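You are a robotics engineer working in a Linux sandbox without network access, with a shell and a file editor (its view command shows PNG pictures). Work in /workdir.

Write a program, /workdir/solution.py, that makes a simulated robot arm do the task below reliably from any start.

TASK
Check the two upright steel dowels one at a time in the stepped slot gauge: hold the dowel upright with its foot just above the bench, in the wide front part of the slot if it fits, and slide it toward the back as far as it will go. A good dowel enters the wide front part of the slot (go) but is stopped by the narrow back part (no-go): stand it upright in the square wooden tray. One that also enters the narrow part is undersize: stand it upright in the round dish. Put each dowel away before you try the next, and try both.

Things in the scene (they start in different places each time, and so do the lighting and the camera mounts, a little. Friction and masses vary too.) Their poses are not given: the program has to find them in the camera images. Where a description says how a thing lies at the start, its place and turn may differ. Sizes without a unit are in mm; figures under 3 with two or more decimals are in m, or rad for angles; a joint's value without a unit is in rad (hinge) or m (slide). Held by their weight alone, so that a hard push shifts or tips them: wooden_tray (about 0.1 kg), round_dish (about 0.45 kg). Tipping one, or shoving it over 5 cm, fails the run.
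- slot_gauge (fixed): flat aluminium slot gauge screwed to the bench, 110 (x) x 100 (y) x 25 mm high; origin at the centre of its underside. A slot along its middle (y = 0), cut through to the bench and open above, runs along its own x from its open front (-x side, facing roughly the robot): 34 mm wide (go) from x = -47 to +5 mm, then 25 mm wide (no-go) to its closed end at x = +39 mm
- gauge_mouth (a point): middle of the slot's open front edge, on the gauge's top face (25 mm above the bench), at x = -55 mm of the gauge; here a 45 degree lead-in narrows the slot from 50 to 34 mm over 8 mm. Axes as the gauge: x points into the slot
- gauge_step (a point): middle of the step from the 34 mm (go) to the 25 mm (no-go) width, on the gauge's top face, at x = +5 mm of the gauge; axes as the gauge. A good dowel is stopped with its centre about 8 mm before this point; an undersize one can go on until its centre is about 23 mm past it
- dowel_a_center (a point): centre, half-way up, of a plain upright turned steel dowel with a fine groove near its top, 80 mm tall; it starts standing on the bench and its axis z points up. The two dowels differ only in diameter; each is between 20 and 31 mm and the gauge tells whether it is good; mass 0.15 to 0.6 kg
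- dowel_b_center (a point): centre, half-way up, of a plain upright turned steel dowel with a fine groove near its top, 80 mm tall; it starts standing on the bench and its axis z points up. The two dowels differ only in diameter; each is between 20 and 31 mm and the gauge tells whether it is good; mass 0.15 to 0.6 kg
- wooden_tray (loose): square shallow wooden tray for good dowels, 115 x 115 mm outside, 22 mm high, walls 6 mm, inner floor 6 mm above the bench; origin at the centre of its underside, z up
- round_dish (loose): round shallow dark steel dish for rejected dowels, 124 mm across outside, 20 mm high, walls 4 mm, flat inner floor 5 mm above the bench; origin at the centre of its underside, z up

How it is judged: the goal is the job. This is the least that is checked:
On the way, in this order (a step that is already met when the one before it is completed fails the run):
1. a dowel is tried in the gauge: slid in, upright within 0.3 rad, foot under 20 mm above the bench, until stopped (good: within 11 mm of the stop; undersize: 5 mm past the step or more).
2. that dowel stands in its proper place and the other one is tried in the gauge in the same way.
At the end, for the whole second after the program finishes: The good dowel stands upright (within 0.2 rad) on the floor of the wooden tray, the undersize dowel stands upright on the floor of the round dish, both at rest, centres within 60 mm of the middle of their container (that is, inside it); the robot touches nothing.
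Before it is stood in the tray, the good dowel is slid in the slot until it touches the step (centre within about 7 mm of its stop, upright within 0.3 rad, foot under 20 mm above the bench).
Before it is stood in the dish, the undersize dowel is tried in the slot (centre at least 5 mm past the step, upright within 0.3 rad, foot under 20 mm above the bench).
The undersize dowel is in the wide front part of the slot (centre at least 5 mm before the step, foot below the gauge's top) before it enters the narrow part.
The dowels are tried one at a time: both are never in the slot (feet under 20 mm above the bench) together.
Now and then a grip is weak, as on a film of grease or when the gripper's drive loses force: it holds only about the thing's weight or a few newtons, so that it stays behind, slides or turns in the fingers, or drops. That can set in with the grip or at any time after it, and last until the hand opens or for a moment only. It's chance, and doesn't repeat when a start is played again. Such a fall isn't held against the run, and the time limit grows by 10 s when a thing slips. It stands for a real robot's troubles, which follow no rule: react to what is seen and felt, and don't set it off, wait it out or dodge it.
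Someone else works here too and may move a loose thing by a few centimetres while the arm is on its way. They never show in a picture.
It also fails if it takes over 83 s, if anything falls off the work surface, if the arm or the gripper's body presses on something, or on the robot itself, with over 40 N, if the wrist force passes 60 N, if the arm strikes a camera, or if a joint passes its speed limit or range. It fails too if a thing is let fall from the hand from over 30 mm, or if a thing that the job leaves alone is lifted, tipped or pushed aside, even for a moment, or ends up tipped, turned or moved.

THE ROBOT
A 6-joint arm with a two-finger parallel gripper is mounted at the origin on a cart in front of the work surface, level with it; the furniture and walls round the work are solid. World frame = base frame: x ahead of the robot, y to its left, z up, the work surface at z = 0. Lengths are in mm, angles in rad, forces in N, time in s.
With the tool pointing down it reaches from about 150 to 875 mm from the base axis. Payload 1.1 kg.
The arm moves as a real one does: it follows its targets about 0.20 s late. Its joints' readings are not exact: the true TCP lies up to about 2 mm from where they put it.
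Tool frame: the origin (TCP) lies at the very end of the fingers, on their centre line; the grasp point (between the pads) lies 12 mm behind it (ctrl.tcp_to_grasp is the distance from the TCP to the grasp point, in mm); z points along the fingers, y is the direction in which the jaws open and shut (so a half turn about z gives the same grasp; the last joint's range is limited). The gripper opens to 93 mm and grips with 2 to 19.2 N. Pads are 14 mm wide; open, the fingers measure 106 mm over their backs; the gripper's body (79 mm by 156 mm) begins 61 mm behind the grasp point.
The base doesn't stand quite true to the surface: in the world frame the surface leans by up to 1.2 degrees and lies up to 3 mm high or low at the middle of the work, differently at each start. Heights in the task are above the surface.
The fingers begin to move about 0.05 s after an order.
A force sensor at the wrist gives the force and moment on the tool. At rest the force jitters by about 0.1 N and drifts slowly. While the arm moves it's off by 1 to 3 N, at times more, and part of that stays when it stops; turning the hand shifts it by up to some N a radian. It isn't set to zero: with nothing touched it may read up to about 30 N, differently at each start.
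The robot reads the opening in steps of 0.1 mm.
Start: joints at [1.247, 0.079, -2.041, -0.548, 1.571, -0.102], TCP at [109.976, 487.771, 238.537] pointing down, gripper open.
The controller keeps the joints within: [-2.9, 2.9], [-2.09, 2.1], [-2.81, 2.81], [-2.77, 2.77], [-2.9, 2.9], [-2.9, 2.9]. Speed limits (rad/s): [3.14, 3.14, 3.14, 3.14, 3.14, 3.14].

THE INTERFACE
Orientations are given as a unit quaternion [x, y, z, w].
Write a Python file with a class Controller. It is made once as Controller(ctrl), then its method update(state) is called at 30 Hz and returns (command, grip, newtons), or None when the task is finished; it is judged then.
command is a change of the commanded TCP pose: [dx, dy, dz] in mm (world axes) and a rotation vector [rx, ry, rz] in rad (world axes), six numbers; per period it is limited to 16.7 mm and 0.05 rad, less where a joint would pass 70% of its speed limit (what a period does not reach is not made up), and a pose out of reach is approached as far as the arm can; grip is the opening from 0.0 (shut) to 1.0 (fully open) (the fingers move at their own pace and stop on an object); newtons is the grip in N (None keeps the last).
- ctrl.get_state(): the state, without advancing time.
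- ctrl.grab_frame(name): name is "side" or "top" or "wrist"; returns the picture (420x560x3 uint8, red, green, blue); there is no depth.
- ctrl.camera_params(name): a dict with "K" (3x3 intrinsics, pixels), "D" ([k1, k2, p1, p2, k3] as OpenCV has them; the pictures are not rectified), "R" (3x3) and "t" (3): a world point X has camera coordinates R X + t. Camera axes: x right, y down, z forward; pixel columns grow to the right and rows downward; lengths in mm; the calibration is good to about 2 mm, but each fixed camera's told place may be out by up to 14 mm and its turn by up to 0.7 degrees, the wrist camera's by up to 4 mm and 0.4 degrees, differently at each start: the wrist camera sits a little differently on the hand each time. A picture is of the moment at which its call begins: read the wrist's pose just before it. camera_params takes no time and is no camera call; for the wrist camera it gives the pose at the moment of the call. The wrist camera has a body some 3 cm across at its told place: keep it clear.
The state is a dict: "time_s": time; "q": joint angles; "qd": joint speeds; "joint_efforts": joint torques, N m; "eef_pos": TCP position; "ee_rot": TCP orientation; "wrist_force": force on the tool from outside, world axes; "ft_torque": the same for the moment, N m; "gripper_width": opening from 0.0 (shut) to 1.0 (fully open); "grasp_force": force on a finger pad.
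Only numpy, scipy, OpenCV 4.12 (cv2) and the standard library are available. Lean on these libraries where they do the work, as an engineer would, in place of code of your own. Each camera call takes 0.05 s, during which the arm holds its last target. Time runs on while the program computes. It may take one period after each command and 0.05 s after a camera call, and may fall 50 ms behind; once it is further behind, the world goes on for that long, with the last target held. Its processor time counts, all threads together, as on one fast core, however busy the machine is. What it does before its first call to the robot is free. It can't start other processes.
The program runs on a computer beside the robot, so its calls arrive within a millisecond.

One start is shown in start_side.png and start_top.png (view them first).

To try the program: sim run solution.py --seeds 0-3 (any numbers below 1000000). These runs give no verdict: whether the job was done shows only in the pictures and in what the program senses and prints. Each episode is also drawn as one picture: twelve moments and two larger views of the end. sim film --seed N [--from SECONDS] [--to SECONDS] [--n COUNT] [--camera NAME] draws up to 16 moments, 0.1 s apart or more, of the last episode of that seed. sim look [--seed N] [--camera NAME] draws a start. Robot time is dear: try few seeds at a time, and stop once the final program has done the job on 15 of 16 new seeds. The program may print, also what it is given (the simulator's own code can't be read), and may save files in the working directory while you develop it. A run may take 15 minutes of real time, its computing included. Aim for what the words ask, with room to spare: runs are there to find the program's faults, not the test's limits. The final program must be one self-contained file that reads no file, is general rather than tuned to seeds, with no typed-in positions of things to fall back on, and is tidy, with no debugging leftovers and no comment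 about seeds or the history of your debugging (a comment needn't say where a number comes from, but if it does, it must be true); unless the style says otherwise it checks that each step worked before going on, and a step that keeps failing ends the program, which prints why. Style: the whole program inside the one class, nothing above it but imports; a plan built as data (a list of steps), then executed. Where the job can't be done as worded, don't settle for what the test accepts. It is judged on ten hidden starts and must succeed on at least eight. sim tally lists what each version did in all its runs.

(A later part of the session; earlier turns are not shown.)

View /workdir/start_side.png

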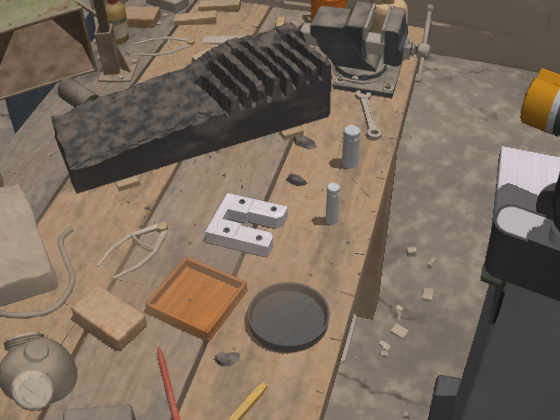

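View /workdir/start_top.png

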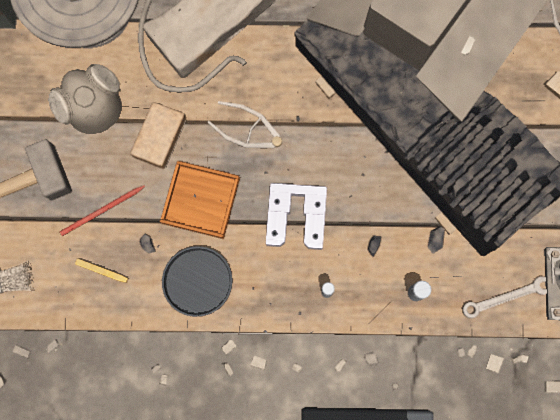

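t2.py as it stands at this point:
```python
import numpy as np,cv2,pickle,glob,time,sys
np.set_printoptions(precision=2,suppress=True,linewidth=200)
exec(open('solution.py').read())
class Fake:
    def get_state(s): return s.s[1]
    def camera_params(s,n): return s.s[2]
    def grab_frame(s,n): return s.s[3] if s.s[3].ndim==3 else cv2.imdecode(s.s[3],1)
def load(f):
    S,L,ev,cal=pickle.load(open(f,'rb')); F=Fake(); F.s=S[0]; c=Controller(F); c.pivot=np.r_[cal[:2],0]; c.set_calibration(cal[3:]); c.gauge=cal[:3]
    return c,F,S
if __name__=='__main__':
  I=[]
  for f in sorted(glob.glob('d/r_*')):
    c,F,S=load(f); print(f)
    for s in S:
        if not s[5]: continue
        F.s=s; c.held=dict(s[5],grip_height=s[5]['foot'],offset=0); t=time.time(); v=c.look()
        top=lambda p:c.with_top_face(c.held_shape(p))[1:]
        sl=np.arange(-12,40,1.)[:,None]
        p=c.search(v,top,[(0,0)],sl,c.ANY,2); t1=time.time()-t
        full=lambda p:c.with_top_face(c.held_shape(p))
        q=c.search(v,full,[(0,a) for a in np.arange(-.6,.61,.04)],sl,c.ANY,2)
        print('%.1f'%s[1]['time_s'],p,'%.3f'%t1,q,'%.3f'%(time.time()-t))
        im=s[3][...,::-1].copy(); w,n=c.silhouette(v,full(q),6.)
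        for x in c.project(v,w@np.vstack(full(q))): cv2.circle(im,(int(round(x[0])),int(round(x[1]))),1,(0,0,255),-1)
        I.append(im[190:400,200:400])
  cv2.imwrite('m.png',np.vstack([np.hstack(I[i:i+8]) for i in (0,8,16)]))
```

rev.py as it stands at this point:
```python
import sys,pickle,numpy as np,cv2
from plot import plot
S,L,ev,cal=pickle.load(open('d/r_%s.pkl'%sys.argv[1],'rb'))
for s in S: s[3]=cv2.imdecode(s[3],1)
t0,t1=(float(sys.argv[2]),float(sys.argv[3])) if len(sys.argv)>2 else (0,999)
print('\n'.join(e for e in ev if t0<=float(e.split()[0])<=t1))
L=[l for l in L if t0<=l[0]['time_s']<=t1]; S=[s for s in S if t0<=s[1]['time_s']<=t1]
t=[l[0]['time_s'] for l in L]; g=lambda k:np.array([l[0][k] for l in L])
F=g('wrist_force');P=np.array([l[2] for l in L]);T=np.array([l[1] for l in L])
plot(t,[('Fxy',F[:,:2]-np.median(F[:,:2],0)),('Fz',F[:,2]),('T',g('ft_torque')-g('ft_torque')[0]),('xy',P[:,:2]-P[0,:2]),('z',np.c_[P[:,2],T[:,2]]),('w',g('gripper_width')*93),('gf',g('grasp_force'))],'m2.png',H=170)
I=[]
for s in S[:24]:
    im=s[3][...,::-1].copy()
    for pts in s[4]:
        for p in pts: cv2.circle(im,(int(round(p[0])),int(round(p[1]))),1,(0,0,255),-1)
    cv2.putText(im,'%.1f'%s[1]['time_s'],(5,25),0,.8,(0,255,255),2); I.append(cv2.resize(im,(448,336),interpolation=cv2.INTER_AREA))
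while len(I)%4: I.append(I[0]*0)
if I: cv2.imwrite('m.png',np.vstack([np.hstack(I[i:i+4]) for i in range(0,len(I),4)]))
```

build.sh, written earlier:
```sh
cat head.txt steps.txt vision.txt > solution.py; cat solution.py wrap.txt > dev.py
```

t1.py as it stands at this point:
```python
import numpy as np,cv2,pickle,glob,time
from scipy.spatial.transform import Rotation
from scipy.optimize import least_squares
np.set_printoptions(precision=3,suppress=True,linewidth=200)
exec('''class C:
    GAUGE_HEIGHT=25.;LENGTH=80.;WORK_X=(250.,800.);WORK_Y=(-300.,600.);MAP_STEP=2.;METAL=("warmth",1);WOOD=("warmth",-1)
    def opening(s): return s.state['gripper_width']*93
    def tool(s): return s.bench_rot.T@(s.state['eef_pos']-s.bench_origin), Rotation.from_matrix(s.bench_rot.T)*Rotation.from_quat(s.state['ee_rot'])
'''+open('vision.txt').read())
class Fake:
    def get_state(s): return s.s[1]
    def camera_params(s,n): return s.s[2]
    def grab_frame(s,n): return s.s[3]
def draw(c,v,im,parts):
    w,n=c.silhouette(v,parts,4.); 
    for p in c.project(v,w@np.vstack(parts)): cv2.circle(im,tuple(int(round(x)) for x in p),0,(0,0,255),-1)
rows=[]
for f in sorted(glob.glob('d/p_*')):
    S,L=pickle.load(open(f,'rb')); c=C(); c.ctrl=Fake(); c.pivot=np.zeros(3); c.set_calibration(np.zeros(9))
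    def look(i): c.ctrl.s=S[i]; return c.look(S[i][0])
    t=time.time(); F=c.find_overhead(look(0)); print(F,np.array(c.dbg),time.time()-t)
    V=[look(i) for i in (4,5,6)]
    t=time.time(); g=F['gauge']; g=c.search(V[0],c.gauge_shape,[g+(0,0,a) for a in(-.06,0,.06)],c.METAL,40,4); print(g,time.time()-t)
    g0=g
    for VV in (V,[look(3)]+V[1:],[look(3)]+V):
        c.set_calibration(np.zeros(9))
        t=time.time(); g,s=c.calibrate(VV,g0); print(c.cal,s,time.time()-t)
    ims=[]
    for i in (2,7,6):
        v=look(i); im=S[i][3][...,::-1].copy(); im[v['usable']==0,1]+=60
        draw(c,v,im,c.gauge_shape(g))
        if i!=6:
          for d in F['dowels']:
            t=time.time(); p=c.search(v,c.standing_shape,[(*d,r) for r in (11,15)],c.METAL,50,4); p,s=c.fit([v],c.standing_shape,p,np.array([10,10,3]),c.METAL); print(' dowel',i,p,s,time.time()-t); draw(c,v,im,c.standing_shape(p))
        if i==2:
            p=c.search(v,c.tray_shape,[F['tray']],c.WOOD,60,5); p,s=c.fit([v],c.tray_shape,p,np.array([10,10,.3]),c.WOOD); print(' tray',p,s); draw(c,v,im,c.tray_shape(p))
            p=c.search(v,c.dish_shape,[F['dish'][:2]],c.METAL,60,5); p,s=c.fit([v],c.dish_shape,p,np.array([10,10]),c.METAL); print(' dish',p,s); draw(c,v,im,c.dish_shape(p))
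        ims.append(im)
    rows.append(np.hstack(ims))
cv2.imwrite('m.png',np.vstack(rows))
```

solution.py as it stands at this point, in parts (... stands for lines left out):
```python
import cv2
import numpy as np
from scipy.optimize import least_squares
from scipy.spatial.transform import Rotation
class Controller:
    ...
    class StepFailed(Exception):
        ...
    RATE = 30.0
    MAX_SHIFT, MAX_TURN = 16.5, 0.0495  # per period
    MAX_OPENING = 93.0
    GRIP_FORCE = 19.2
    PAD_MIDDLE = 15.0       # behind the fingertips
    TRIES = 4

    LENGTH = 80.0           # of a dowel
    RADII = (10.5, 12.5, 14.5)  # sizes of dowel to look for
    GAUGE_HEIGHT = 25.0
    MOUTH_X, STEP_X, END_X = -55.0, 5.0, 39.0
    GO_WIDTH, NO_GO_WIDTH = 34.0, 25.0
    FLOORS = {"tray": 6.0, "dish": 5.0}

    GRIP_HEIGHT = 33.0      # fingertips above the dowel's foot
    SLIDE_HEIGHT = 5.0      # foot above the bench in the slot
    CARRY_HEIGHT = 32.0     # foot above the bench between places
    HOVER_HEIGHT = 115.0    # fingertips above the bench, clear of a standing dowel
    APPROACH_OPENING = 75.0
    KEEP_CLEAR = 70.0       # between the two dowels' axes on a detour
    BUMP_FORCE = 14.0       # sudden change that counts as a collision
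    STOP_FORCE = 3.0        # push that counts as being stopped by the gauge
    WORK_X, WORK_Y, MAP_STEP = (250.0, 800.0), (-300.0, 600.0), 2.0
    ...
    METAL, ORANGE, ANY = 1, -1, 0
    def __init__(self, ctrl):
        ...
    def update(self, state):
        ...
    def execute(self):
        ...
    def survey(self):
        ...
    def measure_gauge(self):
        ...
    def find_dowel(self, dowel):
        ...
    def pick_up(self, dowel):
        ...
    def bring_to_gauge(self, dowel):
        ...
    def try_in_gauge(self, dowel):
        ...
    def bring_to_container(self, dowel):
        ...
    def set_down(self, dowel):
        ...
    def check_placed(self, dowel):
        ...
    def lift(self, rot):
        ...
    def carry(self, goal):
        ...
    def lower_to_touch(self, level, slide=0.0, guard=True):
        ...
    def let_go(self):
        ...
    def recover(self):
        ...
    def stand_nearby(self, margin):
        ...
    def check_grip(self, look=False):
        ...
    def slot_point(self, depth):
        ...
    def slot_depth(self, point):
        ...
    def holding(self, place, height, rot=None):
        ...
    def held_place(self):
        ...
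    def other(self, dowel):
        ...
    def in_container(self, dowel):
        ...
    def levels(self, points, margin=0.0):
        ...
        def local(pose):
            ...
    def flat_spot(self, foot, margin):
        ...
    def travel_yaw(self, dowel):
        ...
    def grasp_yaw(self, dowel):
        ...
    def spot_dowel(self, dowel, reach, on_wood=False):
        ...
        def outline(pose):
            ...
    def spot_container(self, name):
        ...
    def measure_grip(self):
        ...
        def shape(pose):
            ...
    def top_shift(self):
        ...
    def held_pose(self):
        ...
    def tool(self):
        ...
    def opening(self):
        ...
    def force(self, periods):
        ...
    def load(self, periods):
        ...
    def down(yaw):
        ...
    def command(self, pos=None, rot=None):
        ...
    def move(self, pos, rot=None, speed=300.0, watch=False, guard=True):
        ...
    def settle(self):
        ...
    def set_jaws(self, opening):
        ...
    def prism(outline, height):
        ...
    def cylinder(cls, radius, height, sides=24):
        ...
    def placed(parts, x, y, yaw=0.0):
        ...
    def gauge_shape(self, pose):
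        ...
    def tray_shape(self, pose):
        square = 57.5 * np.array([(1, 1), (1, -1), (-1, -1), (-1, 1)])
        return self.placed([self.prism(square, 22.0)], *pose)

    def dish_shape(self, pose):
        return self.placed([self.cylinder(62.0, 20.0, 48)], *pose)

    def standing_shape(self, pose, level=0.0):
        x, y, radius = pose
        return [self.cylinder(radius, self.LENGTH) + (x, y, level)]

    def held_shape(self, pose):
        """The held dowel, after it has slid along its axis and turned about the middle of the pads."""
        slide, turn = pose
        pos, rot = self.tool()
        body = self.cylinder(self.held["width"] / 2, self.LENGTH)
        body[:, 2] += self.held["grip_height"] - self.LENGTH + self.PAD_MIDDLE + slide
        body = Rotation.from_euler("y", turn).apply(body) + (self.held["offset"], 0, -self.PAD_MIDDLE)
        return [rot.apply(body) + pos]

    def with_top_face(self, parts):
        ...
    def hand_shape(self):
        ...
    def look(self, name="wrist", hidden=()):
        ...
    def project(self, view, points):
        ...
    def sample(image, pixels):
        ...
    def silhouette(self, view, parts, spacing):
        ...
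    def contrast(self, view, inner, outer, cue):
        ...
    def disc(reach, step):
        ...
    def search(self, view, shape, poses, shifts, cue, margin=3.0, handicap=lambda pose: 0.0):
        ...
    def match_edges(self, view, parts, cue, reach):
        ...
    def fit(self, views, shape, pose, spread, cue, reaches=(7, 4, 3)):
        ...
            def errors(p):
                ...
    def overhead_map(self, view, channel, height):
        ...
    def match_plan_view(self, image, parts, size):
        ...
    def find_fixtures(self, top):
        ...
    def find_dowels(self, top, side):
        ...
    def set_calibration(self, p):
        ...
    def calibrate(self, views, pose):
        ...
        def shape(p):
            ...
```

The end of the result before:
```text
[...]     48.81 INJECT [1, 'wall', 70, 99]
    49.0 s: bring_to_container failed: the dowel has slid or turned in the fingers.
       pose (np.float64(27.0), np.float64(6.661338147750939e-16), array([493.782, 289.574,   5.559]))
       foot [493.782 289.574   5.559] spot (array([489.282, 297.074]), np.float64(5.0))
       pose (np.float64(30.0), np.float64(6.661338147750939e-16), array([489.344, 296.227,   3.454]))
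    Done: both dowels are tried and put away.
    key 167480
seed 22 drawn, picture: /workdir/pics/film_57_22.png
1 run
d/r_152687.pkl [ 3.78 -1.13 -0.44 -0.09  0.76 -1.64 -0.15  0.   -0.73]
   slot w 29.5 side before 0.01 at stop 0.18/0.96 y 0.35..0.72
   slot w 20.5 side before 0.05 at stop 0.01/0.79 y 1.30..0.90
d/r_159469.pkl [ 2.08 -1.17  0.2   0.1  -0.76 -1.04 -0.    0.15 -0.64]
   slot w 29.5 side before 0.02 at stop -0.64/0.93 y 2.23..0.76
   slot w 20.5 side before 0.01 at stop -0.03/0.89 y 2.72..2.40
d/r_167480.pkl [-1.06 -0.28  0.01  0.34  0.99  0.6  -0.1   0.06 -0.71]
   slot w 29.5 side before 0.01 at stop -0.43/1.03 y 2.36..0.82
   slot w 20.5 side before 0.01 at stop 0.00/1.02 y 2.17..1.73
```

```bash
cd /workdir; cat > t9.py <<'E'
from t2 import *
I=[]
for f in sorted(glob.glob('d/r_*')):
    S,L,ev,cal=pickle.load(open(f,'rb')); c,F,S=load(f); print(f); print(*ev[:5],sep='\n')
    n=0
    for s in S:
        if not s[5] or np.abs(s[1]['qd']).max()>.02: continue
        F.s=s; c.state=s[1]; c.held=dict(s[5],top=0); p=c.tool()[0]; n+=1
        if n>5: break
        v=c.look(); o=c.held['offset']
        def sh(q):
            c.held['offset']=q[0]; return c.held_shape((q[1],0))
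        a,sa=c.fit([v],sh,(o,0),np.array([3,4.]),1,(6,4,3,3))
        b,sb=c.fit([v],sh,(o,0),np.array([3,.01]),1,(6,4,3,3))
        print('  %.1f'%s[1]['time_s'],p,'offset %.2f  free fit'%o,a,'%.2f'%sa,b,'%.2f'%sb)
        if n in(1,4):
            im=cv2.resize(F.grab_frame(0)[190:400,200:400,::-1],None,fx=3,fy=3,interpolation=cv2.INTER_CUBIC); w,_=c.silhouette(v,sh(a),4.)
            for x in c.project(v,w@np.vstack(sh(a))): cv2.circle(im,(int((x[0]-199.5)*3),int((x[1]-189.5)*3)),1,(0,0,255),-1)
            I.append(im)
cv2.imwrite('m.png',np.vstack([np.hstack(I[0::2]),np.hstack(I[1::2])]))
E
python3 t9.py; python3 rev.py 159469 15 24 >/dev/null; cp m2.png m3.png;  python3 t9.py >/dev/null
```

View /workdir/m.png

```text
d/r_152687.pkl
0.3 fit standing_shape [475.464  84.497  14.44 ] 1.00
0.3 fit standing_shape [447.78   21.909  10.318] 1.00
0.3 fit standing_shape [781.95   17.706  10.456] 0.21
0.3 fit standing_shape [756.532 -25.756  10.414] 0.43
0.3 fit standing_shape [518.213 448.178  14.615] 0.32
  10.7 [460.36  94.15  33.28] offset 1.49  free fit [-0.33  2.13] 0.91 [1.46 0.  ] 0.67
  10.7 [460.37  94.16  33.28] offset -0.37  free fit [-1.1   3.02] 0.98 [1.45 0.  ] 0.67
  11.7 [459.99  93.73  64.5 ] offset -0.37  free fit [-1.28  3.27] 1.00 [1.47 0.  ] 0.65
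  11.8 [460.09  93.74  64.73] offset -0.37  free fit [-1.29  3.28] 1.00 [1.48 0.  ] 0.65
  14.5 [533.66 131.87  39.34] offset -0.37  free fit [-1.08  3.05] 0.91 [1.5 0. ] 0.59
d/r_159469.pkl
0.3 fit standing_shape [420.487 115.585  14.354] 0.93
0.3 fit standing_shape [437.588   0.012  10.197] 0.92
0.3 fit standing_shape [740.08   43.778  10.399] 0.25
0.3 fit standing_shape [487.012  49.874  14.678] 0.36
0.3 fit standing_shape [711.582  -2.012  10.352] 0.58
  11.8 [437.11 106.93  33.12] offset -0.38  free fit [-1.88  0.94] 0.97 [-1.41  0.  ] 0.94
  11.8 [437.11 106.91  33.11] offset -1.89  free fit [-2.06  1.15] 0.98 [-1.5  0. ] 0.94
  12.9 [436.85 106.58  64.4 ] offset -1.89  free fit [-1.86  1.04] 0.98 [-1.38  0.  ] 0.88
  13.0 [436.96 106.62  64.62] offset -1.89  free fit [-1.87  1.05] 0.98 [-1.39  0.  ] 0.88
  18.1 [519.81 199.15  39.11] offset -1.89  free fit [-1.78  1.06] 0.98 [-1.15  0.  ] 0.97
d/r_167480.pkl
0.3 fit standing_shape [423.491 131.047  14.349] 1.00
0.3 fit standing_shape [469.512  11.245  10.182] 1.00
0.3 fit standing_shape [753.594  41.452  10.447] 0.25
0.3 fit standing_shape [495.207  51.206  14.531] 0.29
0.3 fit standing_shape [722.267  -7.001  12.462] 0.32
  11.9 [431.11 127.78  33.15] offset -0.71  free fit [-1.65  1.03] 1.00 [-0.87  0.  ] 1.00
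  12.0 [431.14 127.79  33.17] offset -1.64  free fit [-1.69  1.1 ] 1.00 [-0.85  0.  ] 1.00
  13.0 [430.8  127.76  64.52] offset -1.64  free fit [-1.56  0.94] 0.81 [-0.91  0.  ] 0.78
  13.2 [430.92 127.76  64.73] offset -1.64  free fit [-1.56  0.92] 0.79 [-0.93  0.  ] 0.78
  17.5 [459.54 163.62  39.01] offset -1.64  free fit [-1.7   1.19] 1.00 [-0.76  0.  ] 1.00
```

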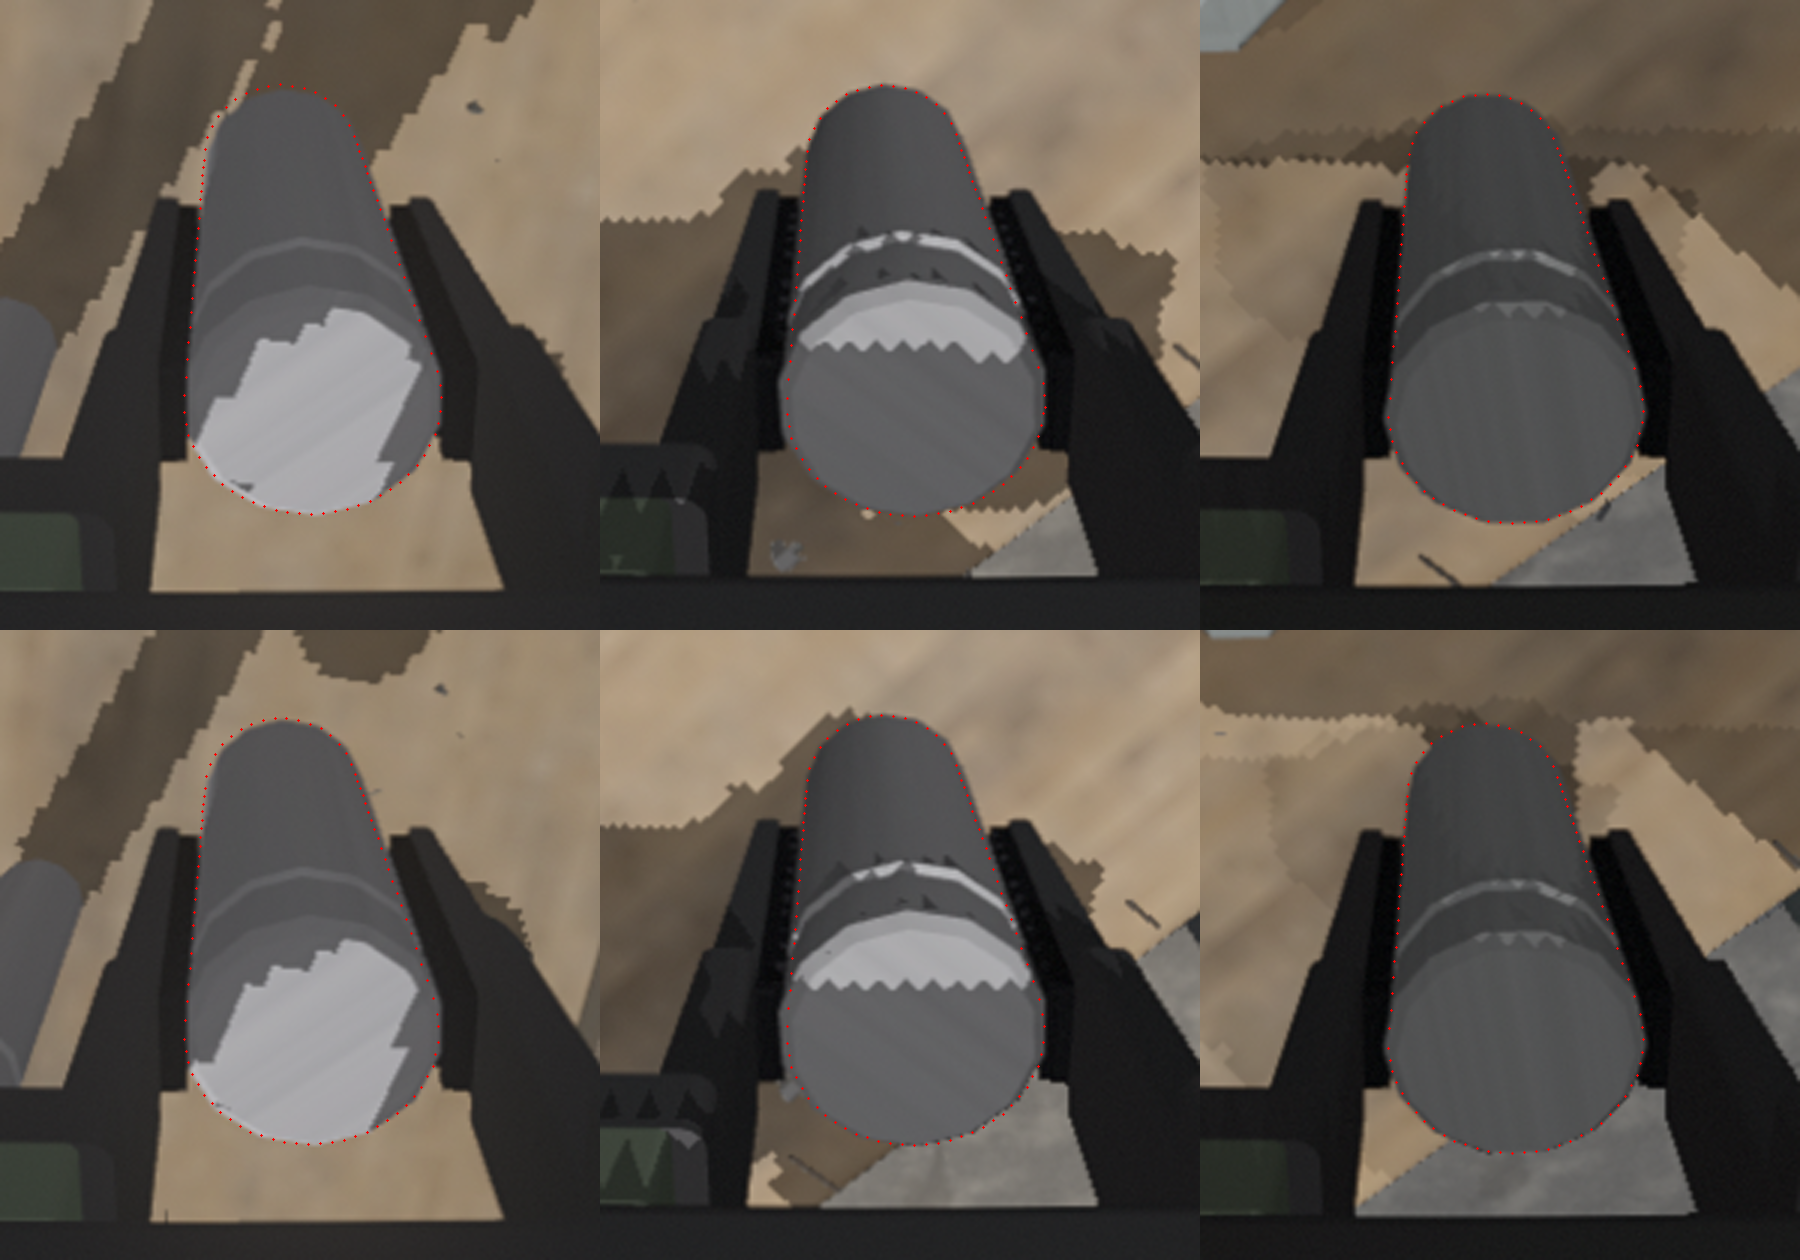

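```bash
cd /workdir; python3 - <<'E'
s=open('vision.txt').read()
s=s.replace('''    def standing_shape(self, pose, level=0.0):
        x, y, radius = pose
        return [self.cylinder(radius, self.LENGTH) + (x, y, level)]
''','''    def dowel_body(self, radius):
        """A dowel without its chamfered ends, which do not show in its outline from above."""
        return self.cylinder(radius, self.LENGTH - 2 * self.CHAMFER) + (0, 0, self.CHAMFER)

    def standing_shape(self, pose, level=0.0):
        x, y, radius = pose
        return [self.dowel_body(radius) + (x, y, level)]
''')
s=s.replace('body = self.cylinder(self.held["width"] / 2, self.LENGTH)','body = self.dowel_body(self.held["width"] / 2)')
open('vision.txt','w').write(s.rstrip()+"\n")
s=open('head.txt').read()
s=s.replace("    LENGTH = 80.0           # of a dowel\n","    LENGTH, CHAMFER = 80.0, 1.0  # of a dowel\n")
open('head.txt','w').write(s)
E
sh build.sh; python3 t9.py | grep -v standing; cat solution.py
```

```text
d/r_152687.pkl
  10.7 [460.36  94.15  33.28] offset 1.49  free fit [-0.37  1.19] 1.00 [0.59 0.  ] 0.91
  10.7 [460.37  94.16  33.28] offset -0.37  free fit [-0.62  1.5 ] 1.00 [0.56 0.  ] 0.91
  11.7 [459.99  93.73  64.5 ] offset -0.37  free fit [-0.92  1.88] 1.00 [0.61 0.  ] 0.81
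  11.8 [460.09  93.74  64.73] offset -0.37  free fit [-0.93  1.89] 1.00 [0.61 0.  ] 0.79
  14.5 [533.66 131.87  39.34] offset -0.37  free fit [-0.62  1.54] 0.90 [0.61 0.  ] 0.86
d/r_159469.pkl
  11.8 [437.11 106.93  33.12] offset -0.38  free fit [-1.27 -0.69] 0.98 [-1.71 -0.  ] 0.98
  11.8 [437.11 106.91  33.11] offset -1.89  free fit [-1.39 -0.54] 0.98 [-1.75 -0.  ] 0.95
  12.9 [436.85 106.58  64.4 ] offset -1.89  free fit [-1.21 -0.6 ] 1.00 [-1.53 -0.  ] 1.00
  13.0 [436.96 106.62  64.62] offset -1.89  free fit [-1.23 -0.57] 1.00 [-1.55 -0.  ] 1.00
  18.1 [519.81 199.15  39.11] offset -1.89  free fit [-1.16 -0.59] 1.00 [-1.53 -0.  ] 1.00
d/r_167480.pkl
  11.9 [431.11 127.78  33.15] offset -0.71  free fit [-0.88 -0.81] 1.00 [-1.47 -0.  ] 1.00
  12.0 [431.14 127.79  33.17] offset -1.64  free fit [-0.98 -0.68] 1.00 [-1.49 -0.  ] 1.00
  13.0 [430.8  127.76  64.52] offset -1.64  free fit [-0.83 -0.78] 0.78 [-1.35 -0.  ] 0.80
  13.2 [430.92 127.76  64.73] offset -1.64  free fit [-0.85 -0.75] 0.78 [-1.32 -0.  ] 0.78
  17.5 [459.54 163.62  39.01] offset -1.64  free fit [-0.98 -0.6 ] 1.00 [-1.41 -0.  ] 1.00
import cv2
import numpy as np
from scipy.optimize import least_squares
from scipy.spatial.transform import Rotation


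class Controller:
    """Tries two dowels in a go / no-go slot gauge and stands each in its container.

    The plan is a list of steps. Each step is a generator that yields one command per period.
    Lengths are in mm. Poses are in the bench frame: the world frame, shifted and leaned
    so that the bench is z = 0.
    """

    class StepFailed(Exception):
        """A step did not work, and may be tried again."""

    RATE = 30.0
    MAX_SHIFT, MAX_TURN = 16.5, 0.0495  # per period
    MAX_OPENING = 93.0
    GRIP_FORCE = 19.2
    PAD_MIDDLE = 15.0       # behind the fingertips
    TRIES = 4

    LENGTH, CHAMFER = 80.0, 1.0  # of a dowel
    RADII = (10.5, 12.5, 14.5)  # sizes of dowel to look for
    GAUGE_HEIGHT = 25.0
    MOUTH_X, STEP_X, END_X = -55.0, 5.0, 39.0
    GO_WIDTH, NO_GO_WIDTH = 34.0, 25.0
    FLOORS = {"tray": 6.0, "dish": 5.0}

    GRIP_HEIGHT = 33.0      # fingertips above the dowel's foot
    SLIDE_HEIGHT = 5.0      # foot above the bench in the slot
    CARRY_HEIGHT = 32.0     # foot above the bench between places
    HOVER_HEIGHT = 115.0    # fingertips above the bench, clear of a standing dowel
    APPROACH_OPENING = 75.0
    KEEP_CLEAR = 70.0       # between the two dowels' axes on a detour
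    BUMP_FORCE = 14.0       # sudden change that counts as a collision
    STOP_FORCE = 3.0        # push that counts as being stopped by the gauge

    WORK_X, WORK_Y, MAP_STEP = (250.0, 800.0), (-300.0, 600.0), 2.0

    # What marks an outline: warmer outside, warmer inside, or any change of colour or brightness.
    METAL, ORANGE, ANY = 1, -1, 0

    def __init__(self, ctrl):
        self.ctrl = ctrl
        self.pivot = np.zeros(3)
        self.set_calibration(np.zeros(9))
        self.state = ctrl.get_state()
        self.forces = []
        self.target_pos, self.target_rot = self.tool()
        self.jaws = self.MAX_OPENING
        self.gauge = None
        self.containers = {}
        self.dowels = [dict(place=None, level=0.0, radius=None, gripped=False, container=None, put_away=False)
                       for _ in range(2)]
        self.held = None

        # A step is skipped if its dowel already has the entry `unless`. If it fails, the plan goes on at `retry`.
        self.plan = [dict(step=self.survey, args=(), unless=None, retry=0),
                     dict(step=self.measure_gauge, args=(), unless=None, retry=1)]
        for dowel in self.dowels:
            first = len(self.plan)
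            self.plan += [dict(step=step, args=(dowel,), unless=unless, retry=first) for step, unless in (
                (self.find_dowel, None),
                (self.pick_up, "put_away"),
                (self.bring_to_gauge, "container"),
                (self.try_in_gauge, "container"),
                (self.bring_to_container, "put_away"),
                (self.set_down, "put_away"),
                (self.check_placed, "put_away"))]
        self.commands = self.execute()

    def update(self, state):
        self.state = state
        self.forces = self.forces[-9:] + [Rotation.from_quat(state["ee_rot"]).inv().apply(state["wrist_force"])]
        command = next(self.commands, None)
        if command is None:
            return None
        return command, self.jaws / self.MAX_OPENING, self.GRIP_FORCE

    def execute(self):
        """Run the plan. After a failed step, free the hand and go back; give up if it keeps failing."""
        failures, index = [0] * len(self.plan), 0
        while index < len(self.plan):
            entry = self.plan[index]
            try:
                if not (entry["unless"] and entry["args"][0][entry["unless"]]):
                    yield from entry["step"](*entry["args"])
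                index += 1
            except self.StepFailed as reason:
                name = entry["step"].__name__
                print(f"{self.state['time_s']:.1f} s: {name} failed: {reason}.")
                yield from self.recover()
                failures[index] += 1
                if failures[index] >= self.TRIES:
                    print(f"Giving up: {name} failed {self.TRIES} times, the last because {reason}.")
                    return
                index = entry["retry"]
        print("Done: both dowels are tried and put away.")

    # ------------------------------------------------------------------ steps

    def survey(self):
        """Find everything roughly. The dowel nearer the gauge's mouth goes first, to clear the way."""
        yield from self.settle()
        top, side = self.look("top"), self.look("side")
        self.gauge, tray, dish = self.find_fixtures(top)
        self.containers = {"tray": tray, "dish": dish[:2]}
        mouth = self.slot_point(self.MOUTH_X)
        places = sorted(self.find_dowels(top, side), key=lambda place: np.linalg.norm(place - mouth))
        for dowel, place in zip(self.dowels, places):
            dowel["place"] = place

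    def measure_gauge(self):
        """Measure the gauge with the wrist camera, which also calibrates that camera and the bench plane."""
        self.set_calibration(np.zeros(9))
        self.target_pos, self.target_rot = self.tool()
        rough = self.gauge
        yield from self.move((*self.slot_point(-20), 150), self.down(rough[2] - 0.3), speed=400)
        yield from self.settle()
        views = [self.look()]
        self.gauge = self.search(views[0], self.gauge_shape, [rough + (0, 0, a) for a in (-0.06, 0, 0.06)],
                                 self.disc(54, 3), self.METAL, 3.5)
        for depth in (45, -65):
            yield from self.move((*self.slot_point(depth), self.HOVER_HEIGHT), self.down(self.gauge[2] + np.pi / 2))
            yield from self.settle()
            views.append(self.look())
        self.gauge, support = self.calibrate(views, self.gauge)
        self.target_pos, self.target_rot = self.tool()
        if support < 0.7:
            self.gauge = rough
            raise self.StepFailed("the gauge's outline does not match the wrist pictures")

        # The top camera's error is much the same for everything it saw.
        for pose in [*self.containers.values(), *(d["place"] for d in self.dowels)]:
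            pose[:2] += self.gauge[:2] - rough[:2]

    def find_dowel(self, dowel):
        """Look for the dowel from just above its last known place, then more widely from higher up."""
        for height, reach in ((self.HOVER_HEIGHT, 65), (200, 130)):
            yield from self.move((*dowel["place"], height), self.down(self.grasp_yaw(dowel)))
            yield from self.settle()
            if self.spot_dowel(dowel, reach):
                break
        else:
            raise self.StepFailed("the dowel is not to be seen standing")
        dowel["put_away"] = self.in_container(dowel)
        if not self.other(dowel)["put_away"]:
            self.spot_dowel(self.other(dowel), 50, on_wood=True)

    def pick_up(self, dowel):
        """Straddle the dowel, look again in case it was moved, grip it, and lift it."""
        rot = self.down(self.grasp_yaw(dowel))
        self.jaws = self.APPROACH_OPENING
        yield from self.move((*dowel["place"], dowel["level"] + self.LENGTH + 15), rot)
        for _ in range(3):
            yield from self.move((*dowel["place"], dowel["level"] + self.GRIP_HEIGHT), speed=120)
            yield from self.settle()
            if not self.spot_dowel(dowel, 40):
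                raise self.StepFailed("the dowel is not between the fingers")
            offset = rot.inv().apply(np.r_[dowel["place"] - self.target_pos[:2], 0])
            if np.linalg.norm(offset) < 1.5:
                break
            if abs(offset[1]) > self.jaws / 2 - dowel["radius"] - 3:
                raise self.StepFailed("the dowel was moved aside")
        else:
            raise self.StepFailed("the fingers cannot be centred on the dowel")
        empty = self.load(6)
        yield from self.set_jaws(0)
        if abs(self.opening() - 2 * dowel["radius"]) > 4:
            raise self.StepFailed("the fingers did not close on the dowel")
        dowel["gripped"] = True
        self.held = dict(dowel=dowel, width=self.opening(), offset=offset[0], empty=empty, top=0.0,
                         grip_height=self.target_pos[2] - dowel["level"])
        self.measure_grip()
        yield from self.lift(rot)

    def bring_to_gauge(self, dowel):
        """Hold the dowel just above the bench before the mouth. The jaws lie along the slot, so that
        a pad takes the push of the gauge and the dowel cannot turn in the fingers."""
        entry = self.slot_point(self.MOUTH_X - dowel["radius"] - 4)
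        yield from self.carry(entry)
        rot = self.down(self.gauge[2] + np.pi / 2)
        yield from self.move(self.holding(entry, self.SLIDE_HEIGHT), speed=80, watch=True)
        yield from self.move(self.holding(entry, self.SLIDE_HEIGHT, rot), rot)
        yield from self.settle()
        self.check_grip(look=True)

    def try_in_gauge(self, dowel):
        """Slide the dowel along the slot, yielding sideways, until the gauge stops it; judge it by where."""
        radius = self.held["width"] / 2
        at_step = self.STEP_X - np.sqrt(max(radius ** 2 - (self.NO_GO_WIDTH / 2) ** 2, 0))
        at_end = self.END_X - radius
        slot = Rotation.from_euler("z", self.gauge[2])
        entry = self.slot_point(self.MOUTH_X - radius - 4)
        yield self.command(self.holding(entry, self.SLIDE_HEIGHT))
        force_at_rest, moment_at_rest = self.force(6), self.state["ft_torque"]
        speed = 0.0
        while (slot.inv() * self.target_rot).apply(self.force(2) - force_at_rest)[0] > -self.STOP_FORCE:
            self.check_grip()
            depth = self.slot_depth(self.target_pos)
            if depth > at_end + 8:
                raise self.StepFailed("nothing stopped the dowel")
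            near_stop = abs(depth - at_step) < 6 or depth > at_end - 6
            speed = min(speed + 4, 9.0 if near_stop else 35.0)
            # The moment about the slot's axis shows a sideways push more cleanly than the force does.
            moment = slot.inv().apply(self.state["ft_torque"] - moment_at_rest)[0]
            sideways = 8.0 * (moment - np.clip(moment, -0.06, 0.06))
            yield self.command(self.target_pos + slot.apply((speed, sideways, 0)) / self.RATE)
        depth = self.slot_depth(self.tool()[0])
        yield self.command(self.target_pos + slot.apply((depth - 2 - self.slot_depth(self.target_pos), 0, 0)))
        yield from self.settle()
        self.check_grip(look=True)
        if abs(depth - at_end) < 5:
            dowel["container"] = "dish"
        elif abs(depth - at_step) < 5 and 2 * radius > self.NO_GO_WIDTH:
            dowel["container"] = "tray"
        else:
            raise self.StepFailed(f"the dowel jammed {depth - self.STEP_X:+.0f} mm from the step")
        print(f"The {2 * radius:.1f} mm dowel stopped {depth - self.STEP_X:+.1f} mm from the step: "
              f"it goes in the {dowel['container']}.")

    def bring_to_container(self, dowel):
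        """Carry the dowel over its container, and follow the container if it was moved."""
        name = dowel["container"]
        yield from self.lift(self.down(self.travel_yaw(dowel)))
        for _ in range(3):
            yield from self.carry(self.containers[name][:2])
            yield from self.settle()
            if not self.spot_container(name):
                raise self.StepFailed(f"the {name} is not to be seen under the hand")
            if np.linalg.norm(self.containers[name][:2] - self.target_pos[:2]) < 12:
                return
        raise self.StepFailed(f"the {name} does not stay under the hand")

    def set_down(self, dowel):
        floor = self.FLOORS[dowel["container"]]
        yield from self.lower_to_touch(floor)
        if self.target_pos[2] - self.held["grip_height"] > floor + 7:
            raise self.StepFailed("the dowel met something above the floor")
        dowel["place"] = self.held_place()
        yield from self.let_go()

    def check_placed(self, dowel):
        yield from self.settle()
        if not self.spot_dowel(dowel, 40):
            raise self.StepFailed("the dowel is not to be seen standing")
        dowel["put_away"] = self.in_container(dowel)
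        if not dowel["put_away"]:
            raise self.StepFailed(f"the dowel is not in the {dowel['container']}")

    # ------------------------------------------------------------------ handling a dowel

    def lift(self, rot):
        """Raise the dowel to carrying height, turn the hand, and check that the dowel came along."""
        place = self.held_place()
        if self.target_pos[2] < self.holding(place, self.CARRY_HEIGHT - 2)[2]:
            yield from self.move(self.holding(place, self.CARRY_HEIGHT, rot), rot, speed=90)
            yield from self.settle()
            self.check_grip(look=True)
            if self.load(6) - self.held["empty"] < 0.7:
                raise self.StepFailed("the hand does not feel the dowel's weight")

    def carry(self, goal):
        """Carry the dowel to above a place, round the other dowel if that is in the way."""
        start = self.held_place()
        way = goal - start
        other = self.other(self.held["dowel"])["place"]
        nearest = start + way * np.clip((other - start) @ way / (way @ way + 1e-6), 0, 1)
        gap = np.linalg.norm(nearest - other)
        stops = [goal]
        if gap < self.KEEP_CLEAR - 10 and min(np.linalg.norm(nearest - p) for p in (start, goal)) > 5:
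            stops.insert(0, other + (nearest - other) * self.KEEP_CLEAR / (gap + 1e-6))
< truncated lines 294-564 >
... [-s, c, 0], [0, 0, 1]]) + (x, y, 0) for p in parts]

    def gauge_shape(self, pose):
        front = [(-55, 25), (-47, 17), (55, 17), (55, 50), (-55, 50)]
        back = [(5, 12.5), (55, 12.5), (55, 50), (5, 50)]
        end = [(39, -50), (55, -50), (55, 50), (39, 50)]
        outlines = [np.array(o) * (1, side) for o in (front, back) for side in (1, -1)] + [end]
        return self.placed([self.prism(o, self.GAUGE_HEIGHT) for o in outlines], *pose)

    def tray_shape(self, pose):
        square = 57.5 * np.array([(1, 1), (1, -1), (-1, -1), (-1, 1)])
        return self.placed([self.prism(square, 22.0)], *pose)

    def dish_shape(self, pose):
        return self.placed([self.cylinder(62.0, 20.0, 48)], *pose)

    def dowel_body(self, radius):
        """A dowel without its chamfered ends, which do not show in its outline from above."""
        return self.cylinder(radius, self.LENGTH - 2 * self.CHAMFER) + (0, 0, self.CHAMFER)

    def standing_shape(self, pose, level=0.0):
        x, y, radius = pose
        return [self.dowel_body(radius) + (x, y, level)]

    def held_shape(self, pose):
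        """The held dowel, after it has slid along its axis and turned about the middle of the pads."""
        slide, turn = pose
        pos, rot = self.tool()
        body = self.dowel_body(self.held["width"] / 2)
        body[:, 2] += self.held["grip_height"] - self.LENGTH + self.PAD_MIDDLE + slide
        body = Rotation.from_euler("y", turn).apply(body) + (self.held["offset"], 0, -self.PAD_MIDDLE)
        return [rot.apply(body) + pos]

    def with_top_face(self, parts):
        """A dowel's shape with the rim of its top, which shows even against other metal."""
        return parts + [max(np.split(parts[0], 2), key=lambda ring: ring[:, 2].mean())]

    def hand_shape(self):
        """The fingers and their carriers, where they are now."""
        half, (pos, rot) = self.opening() / 2, self.tool()
        parts = []
        for side in (1, -1):
            for sections in (((8, 7, 1), (6, 24, -58)), ((5, 60, -60), (15, 60, -75))):
                corners = [(sx * dx, side * (half + y), z)
                           for dx, dy, z in sections for sx in (1, -1) for y in (0, dy)]
                parts.append(rot.apply(corners) + pos)
        parts.append(rot.apply([(x, y, -117) for x in (25, 42) for y in (-40, 40)]) + pos)
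        return parts

    # ------------------------------------------------------------------ vision

    def look(self, name="wrist", hidden=()):
        """Take a picture. Its 'warmth', log(red / blue), tells wood from metal in light and shade."""
        self.state = self.ctrl.get_state()
        cam = {k: np.array(v, float) for k, v in self.ctrl.camera_params(name).items()}
        rgb = self.ctrl.grab_frame(name).astype(np.float32) + 3
        view = dict(cam, on_wrist=name == "wrist", usable=np.ones(rgb.shape[:2], np.float32),
                    warmth=cv2.GaussianBlur(np.log(rgb[..., 0] / rgb[..., 2]), (0, 0), 0.8),
                    darkness=cv2.GaussianBlur(-np.log(rgb[..., 1]), (0, 0), 0.8))
        if view["on_wrist"]:
            for part in self.hand_shape() + list(hidden):
                hull = cv2.convexHull(self.project(view, part).astype(np.int32))
                cv2.fillConvexPoly(view["usable"], hull, 0)
            view["usable"] = cv2.erode(view["usable"], np.ones((9, 9), np.uint8))
        return view

    def project(self, view, points):
        """Pixels of bench-frame points (an array of any shape that ends in 3)."""
        rot, shift = view["R"] @ self.bench_rot, view["R"] @ self.bench_origin + view["t"]
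        if view["on_wrist"]:
            rot, shift = self.mount_rot @ rot, self.mount_rot @ shift + self.mount_shift
        cam = points @ rot.T + shift
        x, y = cam[..., 0] / cam[..., 2], cam[..., 1] / cam[..., 2]
        k1, k2, p1, p2, k3 = view["D"]
        r2 = np.minimum(x * x + y * y, 2.0)
        gain = 1 + r2 * (k1 + r2 * (k2 + r2 * k3))
        u = x * gain + 2 * p1 * x * y + p2 * (r2 + 2 * x * x)
        v = y * gain + 2 * p2 * x * y + p1 * (r2 + 2 * y * y)
        K = view["K"]
        return np.stack([K[0, 0] * u + K[0, 2], K[1, 1] * v + K[1, 2]], axis=-1)

    @staticmethod
    def sample(image, pixels):
        """Image values at a 2-D array of pixel positions, zero outside the picture."""
        return cv2.remap(image, pixels.astype(np.float32), None, cv2.INTER_LINEAR)

    def silhouette(self, view, parts, spacing):
        """Points along a shape's outline in a picture: their weights on the shape's corners,
        and the outward normals there."""
        pixels = [self.project(view, p).astype(np.float32) for p in parts]
        hulls = [cv2.convexHull(p, returnPoints=False).ravel() for p in pixels]
        first = np.cumsum([0] + [len(p) for p in parts])
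        weights, normals = [], []
        for i, (px, hull) in enumerate(zip(pixels, hulls)):
            a, b = hull, np.roll(hull, -1)
            edge = px[b] - px[a]
            length = np.linalg.norm(edge, axis=1) + 1e-6
            ends = np.cumsum(length)
            along = np.arange(spacing / 2, ends[-1], spacing)
            k = np.searchsorted(ends, along)
            rest = (ends[k] - along) / length[k]
            normal = np.c_[edge[k, 1], -edge[k, 0]] / length[k, None]
            outside = px[b[k]] - edge[k] * rest[:, None] + 1.5 * normal
            keep = np.ones(len(k), bool)
            solid = np.linalg.matrix_rank(parts[i] - parts[i][0], tol=1e-3) == 3
            for j in set(range(len(parts))) - {i} if solid else ():
                other = pixels[j][hulls[j]]
                keep &= [cv2.pointPolygonTest(other, (float(u), float(v)), False) < 0 for u, v in outside]
            w = np.zeros((len(k), first[-1]))
            w[np.arange(len(k)), first[i] + a[k]] = rest
            w[np.arange(len(k)), first[i] + b[k]] = 1 - rest
            weights.append(w[keep])
            normals.append(normal[keep])
        return np.vstack(weights), np.vstack(normals)

    def contrast(self, view, inner, outer, cue):
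        """How strongly the cue changes from the inner to the outer pixels."""
        warmer = self.sample(view["warmth"], outer) - self.sample(view["warmth"], inner)
        if cue != self.ANY:
            return cue * warmer
        return np.hypot(warmer, 0.4 * (self.sample(view["darkness"], outer) - self.sample(view["darkness"], inner)))

    @staticmethod
    def disc(reach, step):
        """A grid of shifts in x and y."""
        line = np.arange(-reach, reach + 1, step)
        return np.array([(x, y) for x in line for y in line if np.hypot(x, y) <= reach], float)

    def search(self, view, shape, poses, shifts, cue, margin=3.0, handicap=lambda pose: 0.0):
        """Add each shift to the first coordinates of each pose, and return the pose whose outline
        has the best contrast between `margin` pixels inside and outside it."""
        count = shifts.shape[1]
        best_score, best = -np.inf, None
        for pose in np.array(poses, float):
            parts = shape(pose)
            axes = np.array([shape(pose + unit)[0][0] - parts[0][0] for unit in np.eye(len(pose))[:count]])
            weights, normals = self.silhouette(view, parts, 2.0)
            pick = np.linspace(0, len(normals) - 1, 48).astype(int)
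            pixels = self.project(view, weights[pick] @ np.vstack(parts) + (shifts @ axes)[:, None])
            inner, outer = pixels - margin * normals[pick], pixels + margin * normals[pick]
            seen = self.sample(view["usable"], inner) * self.sample(view["usable"], outer)
            strength = np.tanh(self.contrast(view, inner, outer, cue) / 0.1)
            if cue == self.ANY:     # discount edges that cross the outline
                along = margin * normals[pick, ::-1] * (1, -1)
                strength -= np.tanh(self.contrast(view, pixels - along, pixels + along, cue) / 0.1)
            score = (strength * seen).sum(axis=1) / (seen.sum(axis=1) + 12) - handicap(pose)
            if score.max() > best_score:
                best_score, best = score.max(), pose
                best[:count] += shifts[score.argmax()]
        return best

    def match_edges(self, view, parts, cue, reach):
        """Look along each outline normal for the strongest step in the cue. Returns the weights,
        normals and pixels of the steps found, and the share of the visible outline they confirm."""
        weights, normals = self.silhouette(view, parts, 4.0)
        pixels = self.project(view, weights @ np.vstack(parts))
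        offsets = np.arange(-reach - 1.5, reach + 1.6, 0.5)
        lines = pixels[:, None] + offsets[:, None] * normals[:, None]
        rise = self.contrast(view, lines[:, :-4], lines[:, 4:], cue)
        k, rows = rise[:, 1:-1].argmax(axis=1) + 1, np.arange(len(rise))
        left, peak, right = rise[rows, k - 1], rise[rows, k], rise[rows, k + 1]
        vertex = 0.5 * (right - left) / np.maximum(2 * peak - left - right, 1e-6)
        offset = offsets[k + 2] + 0.5 * np.clip(vertex, -1, 1)
        seen = self.sample(view["usable"], lines).min(axis=1) > 0.99
        found = seen & (peak > 0.03)
        support = np.sum(found & (np.abs(offset) < 2.0)) / max(seen.sum(), 0.35 * len(seen))
        return weights[found], normals[found], (pixels + offset[:, None] * normals)[found], support

    def fit(self, views, shape, pose, spread, cue, reaches=(7, 4, 3)):
        """Fit a shape's outline to the pictures, from a pose known to about `spread`.
        Returns the pose and the least share of the outline that any picture confirms."""
        start, pose = np.array(pose, float), np.array(pose, float)
        for reach in reaches:
            matches = [self.match_edges(v, shape(pose), cue, reach) for v in views]

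            def errors(p):
                corners = np.vstack(shape(p))
                gaps = [np.sum((self.project(v, w @ corners) - px) * n, axis=1)
                        for v, (w, n, px, _) in zip(views, matches)]
                # Stray edges count for little; so does each single one, as neighbours share their errors.
                limit = reach / 3
                return np.r_[0.4 * limit * np.arctan(np.concatenate(gaps) / limit), (p - start) / spread]

            pose = least_squares(errors, pose, x_scale=spread, ftol=1e-3, max_nfev=10).x
        return pose, min(self.match_edges(v, shape(pose), cue, 4)[3] for v in views)

    def overhead_map(self, view, channel, height):
        """The top picture redrawn as a map of the plane at the given height, and that map's points."""
        x, y = np.meshgrid(np.arange(*self.WORK_X, self.MAP_STEP), np.arange(*self.WORK_Y, self.MAP_STEP))
        points = np.dstack([x, y, np.full_like(x, height)])
        pixels = self.project(view, points).astype(np.float32)
        return cv2.remap(view[channel], pixels, None, cv2.INTER_LINEAR, borderMode=cv2.BORDER_REPLICATE), points

    def match_plan_view(self, image, parts, size):
        """Correlate a map with a shape seen from above, drawn in a square `size` mm across."""
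        half = int(size / 2 / self.MAP_STEP)
        template = np.zeros((2 * half + 1,) * 2, np.uint8)
        for part in parts:
            corners = np.round((part[:, :2] / self.MAP_STEP + half) * 16).astype(np.int32)
            cv2.fillConvexPoly(template, cv2.convexHull(corners), 1, shift=4)
        padded = cv2.copyMakeBorder(image, half, half, half, half, cv2.BORDER_REPLICATE)
        return cv2.matchTemplate(padded, template.astype(np.float32), cv2.TM_CCOEFF_NORMED)

    def find_fixtures(self, top):
        """Rough poses of the gauge, the tray and the dish, from the top picture."""
        warmth, points = self.overhead_map(top, "warmth", 20.0)
        darkness, _ = self.overhead_map(top, "darkness", 20.0)
        metal = np.maximum(np.median(warmth) - warmth, -0.1)
        poses = []
        for name, image, shape, yaws in (
                ("gauge", metal - 0.3 * darkness, self.gauge_shape, np.arange(-0.9, 0.91, 0.1)),
                ("tray", warmth, self.tray_shape, np.arange(-0.8, 0.8, 0.15)),
                ("dish", metal + 0.1 * darkness, self.dish_shape, [0.0])):
            scores = np.array([self.match_plan_view(image, shape((0, 0, yaw)), 170) for yaw in yaws])
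            k, row, col = np.unravel_index(scores.argmax(), scores.shape)
            if scores.max() < 0.5:
                raise self.StepFailed(f"the top camera does not show the {name}")
            poses.append(np.r_[points[row, col, :2], yaws[k]])
        return poses

    def find_dowels(self, top, side):
        """Rough places of the dowels: the two small grey spots in the top picture that look most
        like an upright cylinder in the side picture."""
        gauge_in_side = self.search(side, self.gauge_shape, [self.gauge], self.disc(75, 3), self.METAL)
        disagreement = gauge_in_side[:2] - self.gauge[:2]
        warmth, points = self.overhead_map(top, "warmth", self.LENGTH / 2)
        spots = self.match_plan_view(-warmth, self.standing_shape((0, 0, 14)), 56)
        spots *= np.clip((np.median(warmth) - warmth) / 0.25, 0, 1) * (self.levels(points[..., :2]) == 0)
        candidates = []
        for _ in range(10):
            place, score = points[np.unravel_index(spots.argmax(), spots.shape)][:2], spots.max()
            spots[np.linalg.norm(points[..., :2] - place, axis=-1) < 30] = 0
            pose = self.search(side, self.standing_shape, [(*(place + disagreement), r) for r in self.RADII],
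                               self.disc(16, 2), self.METAL, 2.0)
            _, support = self.fit([side], self.standing_shape, pose, np.array([3, 3, 1]), self.METAL, (3,))
            candidates.append((score * support, place))
        candidates.sort(key=lambda candidate: -candidate[0])
        if candidates[1][0] < 0.3:
            raise self.StepFailed("the cameras do not show two standing dowels")
        return [place for _, place in candidates[:2]]

    def set_calibration(self, p):
        """Set the bench plane (height and lean, about the gauge) and the wrist camera's mounting error."""
        self.bench_rot = Rotation.from_rotvec((p[1], p[2], 0)).as_matrix()
        self.bench_origin = self.pivot - self.bench_rot @ self.pivot + (0, 0, p[0])
        self.mount_shift, self.mount_rot = np.array(p[3:6]), Rotation.from_rotvec(p[6:9]).as_matrix()

    def calibrate(self, views, pose):
        """Fit the gauge, the bench plane and the camera mount to views taken with different turns of the hand."""
        def shape(p):
            self.set_calibration(p[3:])
            return self.gauge_shape(p[:3])

        self.pivot = np.r_[pose[:2], 0.0]
        spread = np.array([20, 20, 0.3, 3, 0.015, 0.015, 3, 3, 2, 0.005, 0.005, 0.005])
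        p, support = self.fit(views, shape, np.r_[pose, np.zeros(9)], spread, self.METAL, (16, 10, 5, 3, 2))
        self.set_calibration(p[3:])
        return p[:3], support
```

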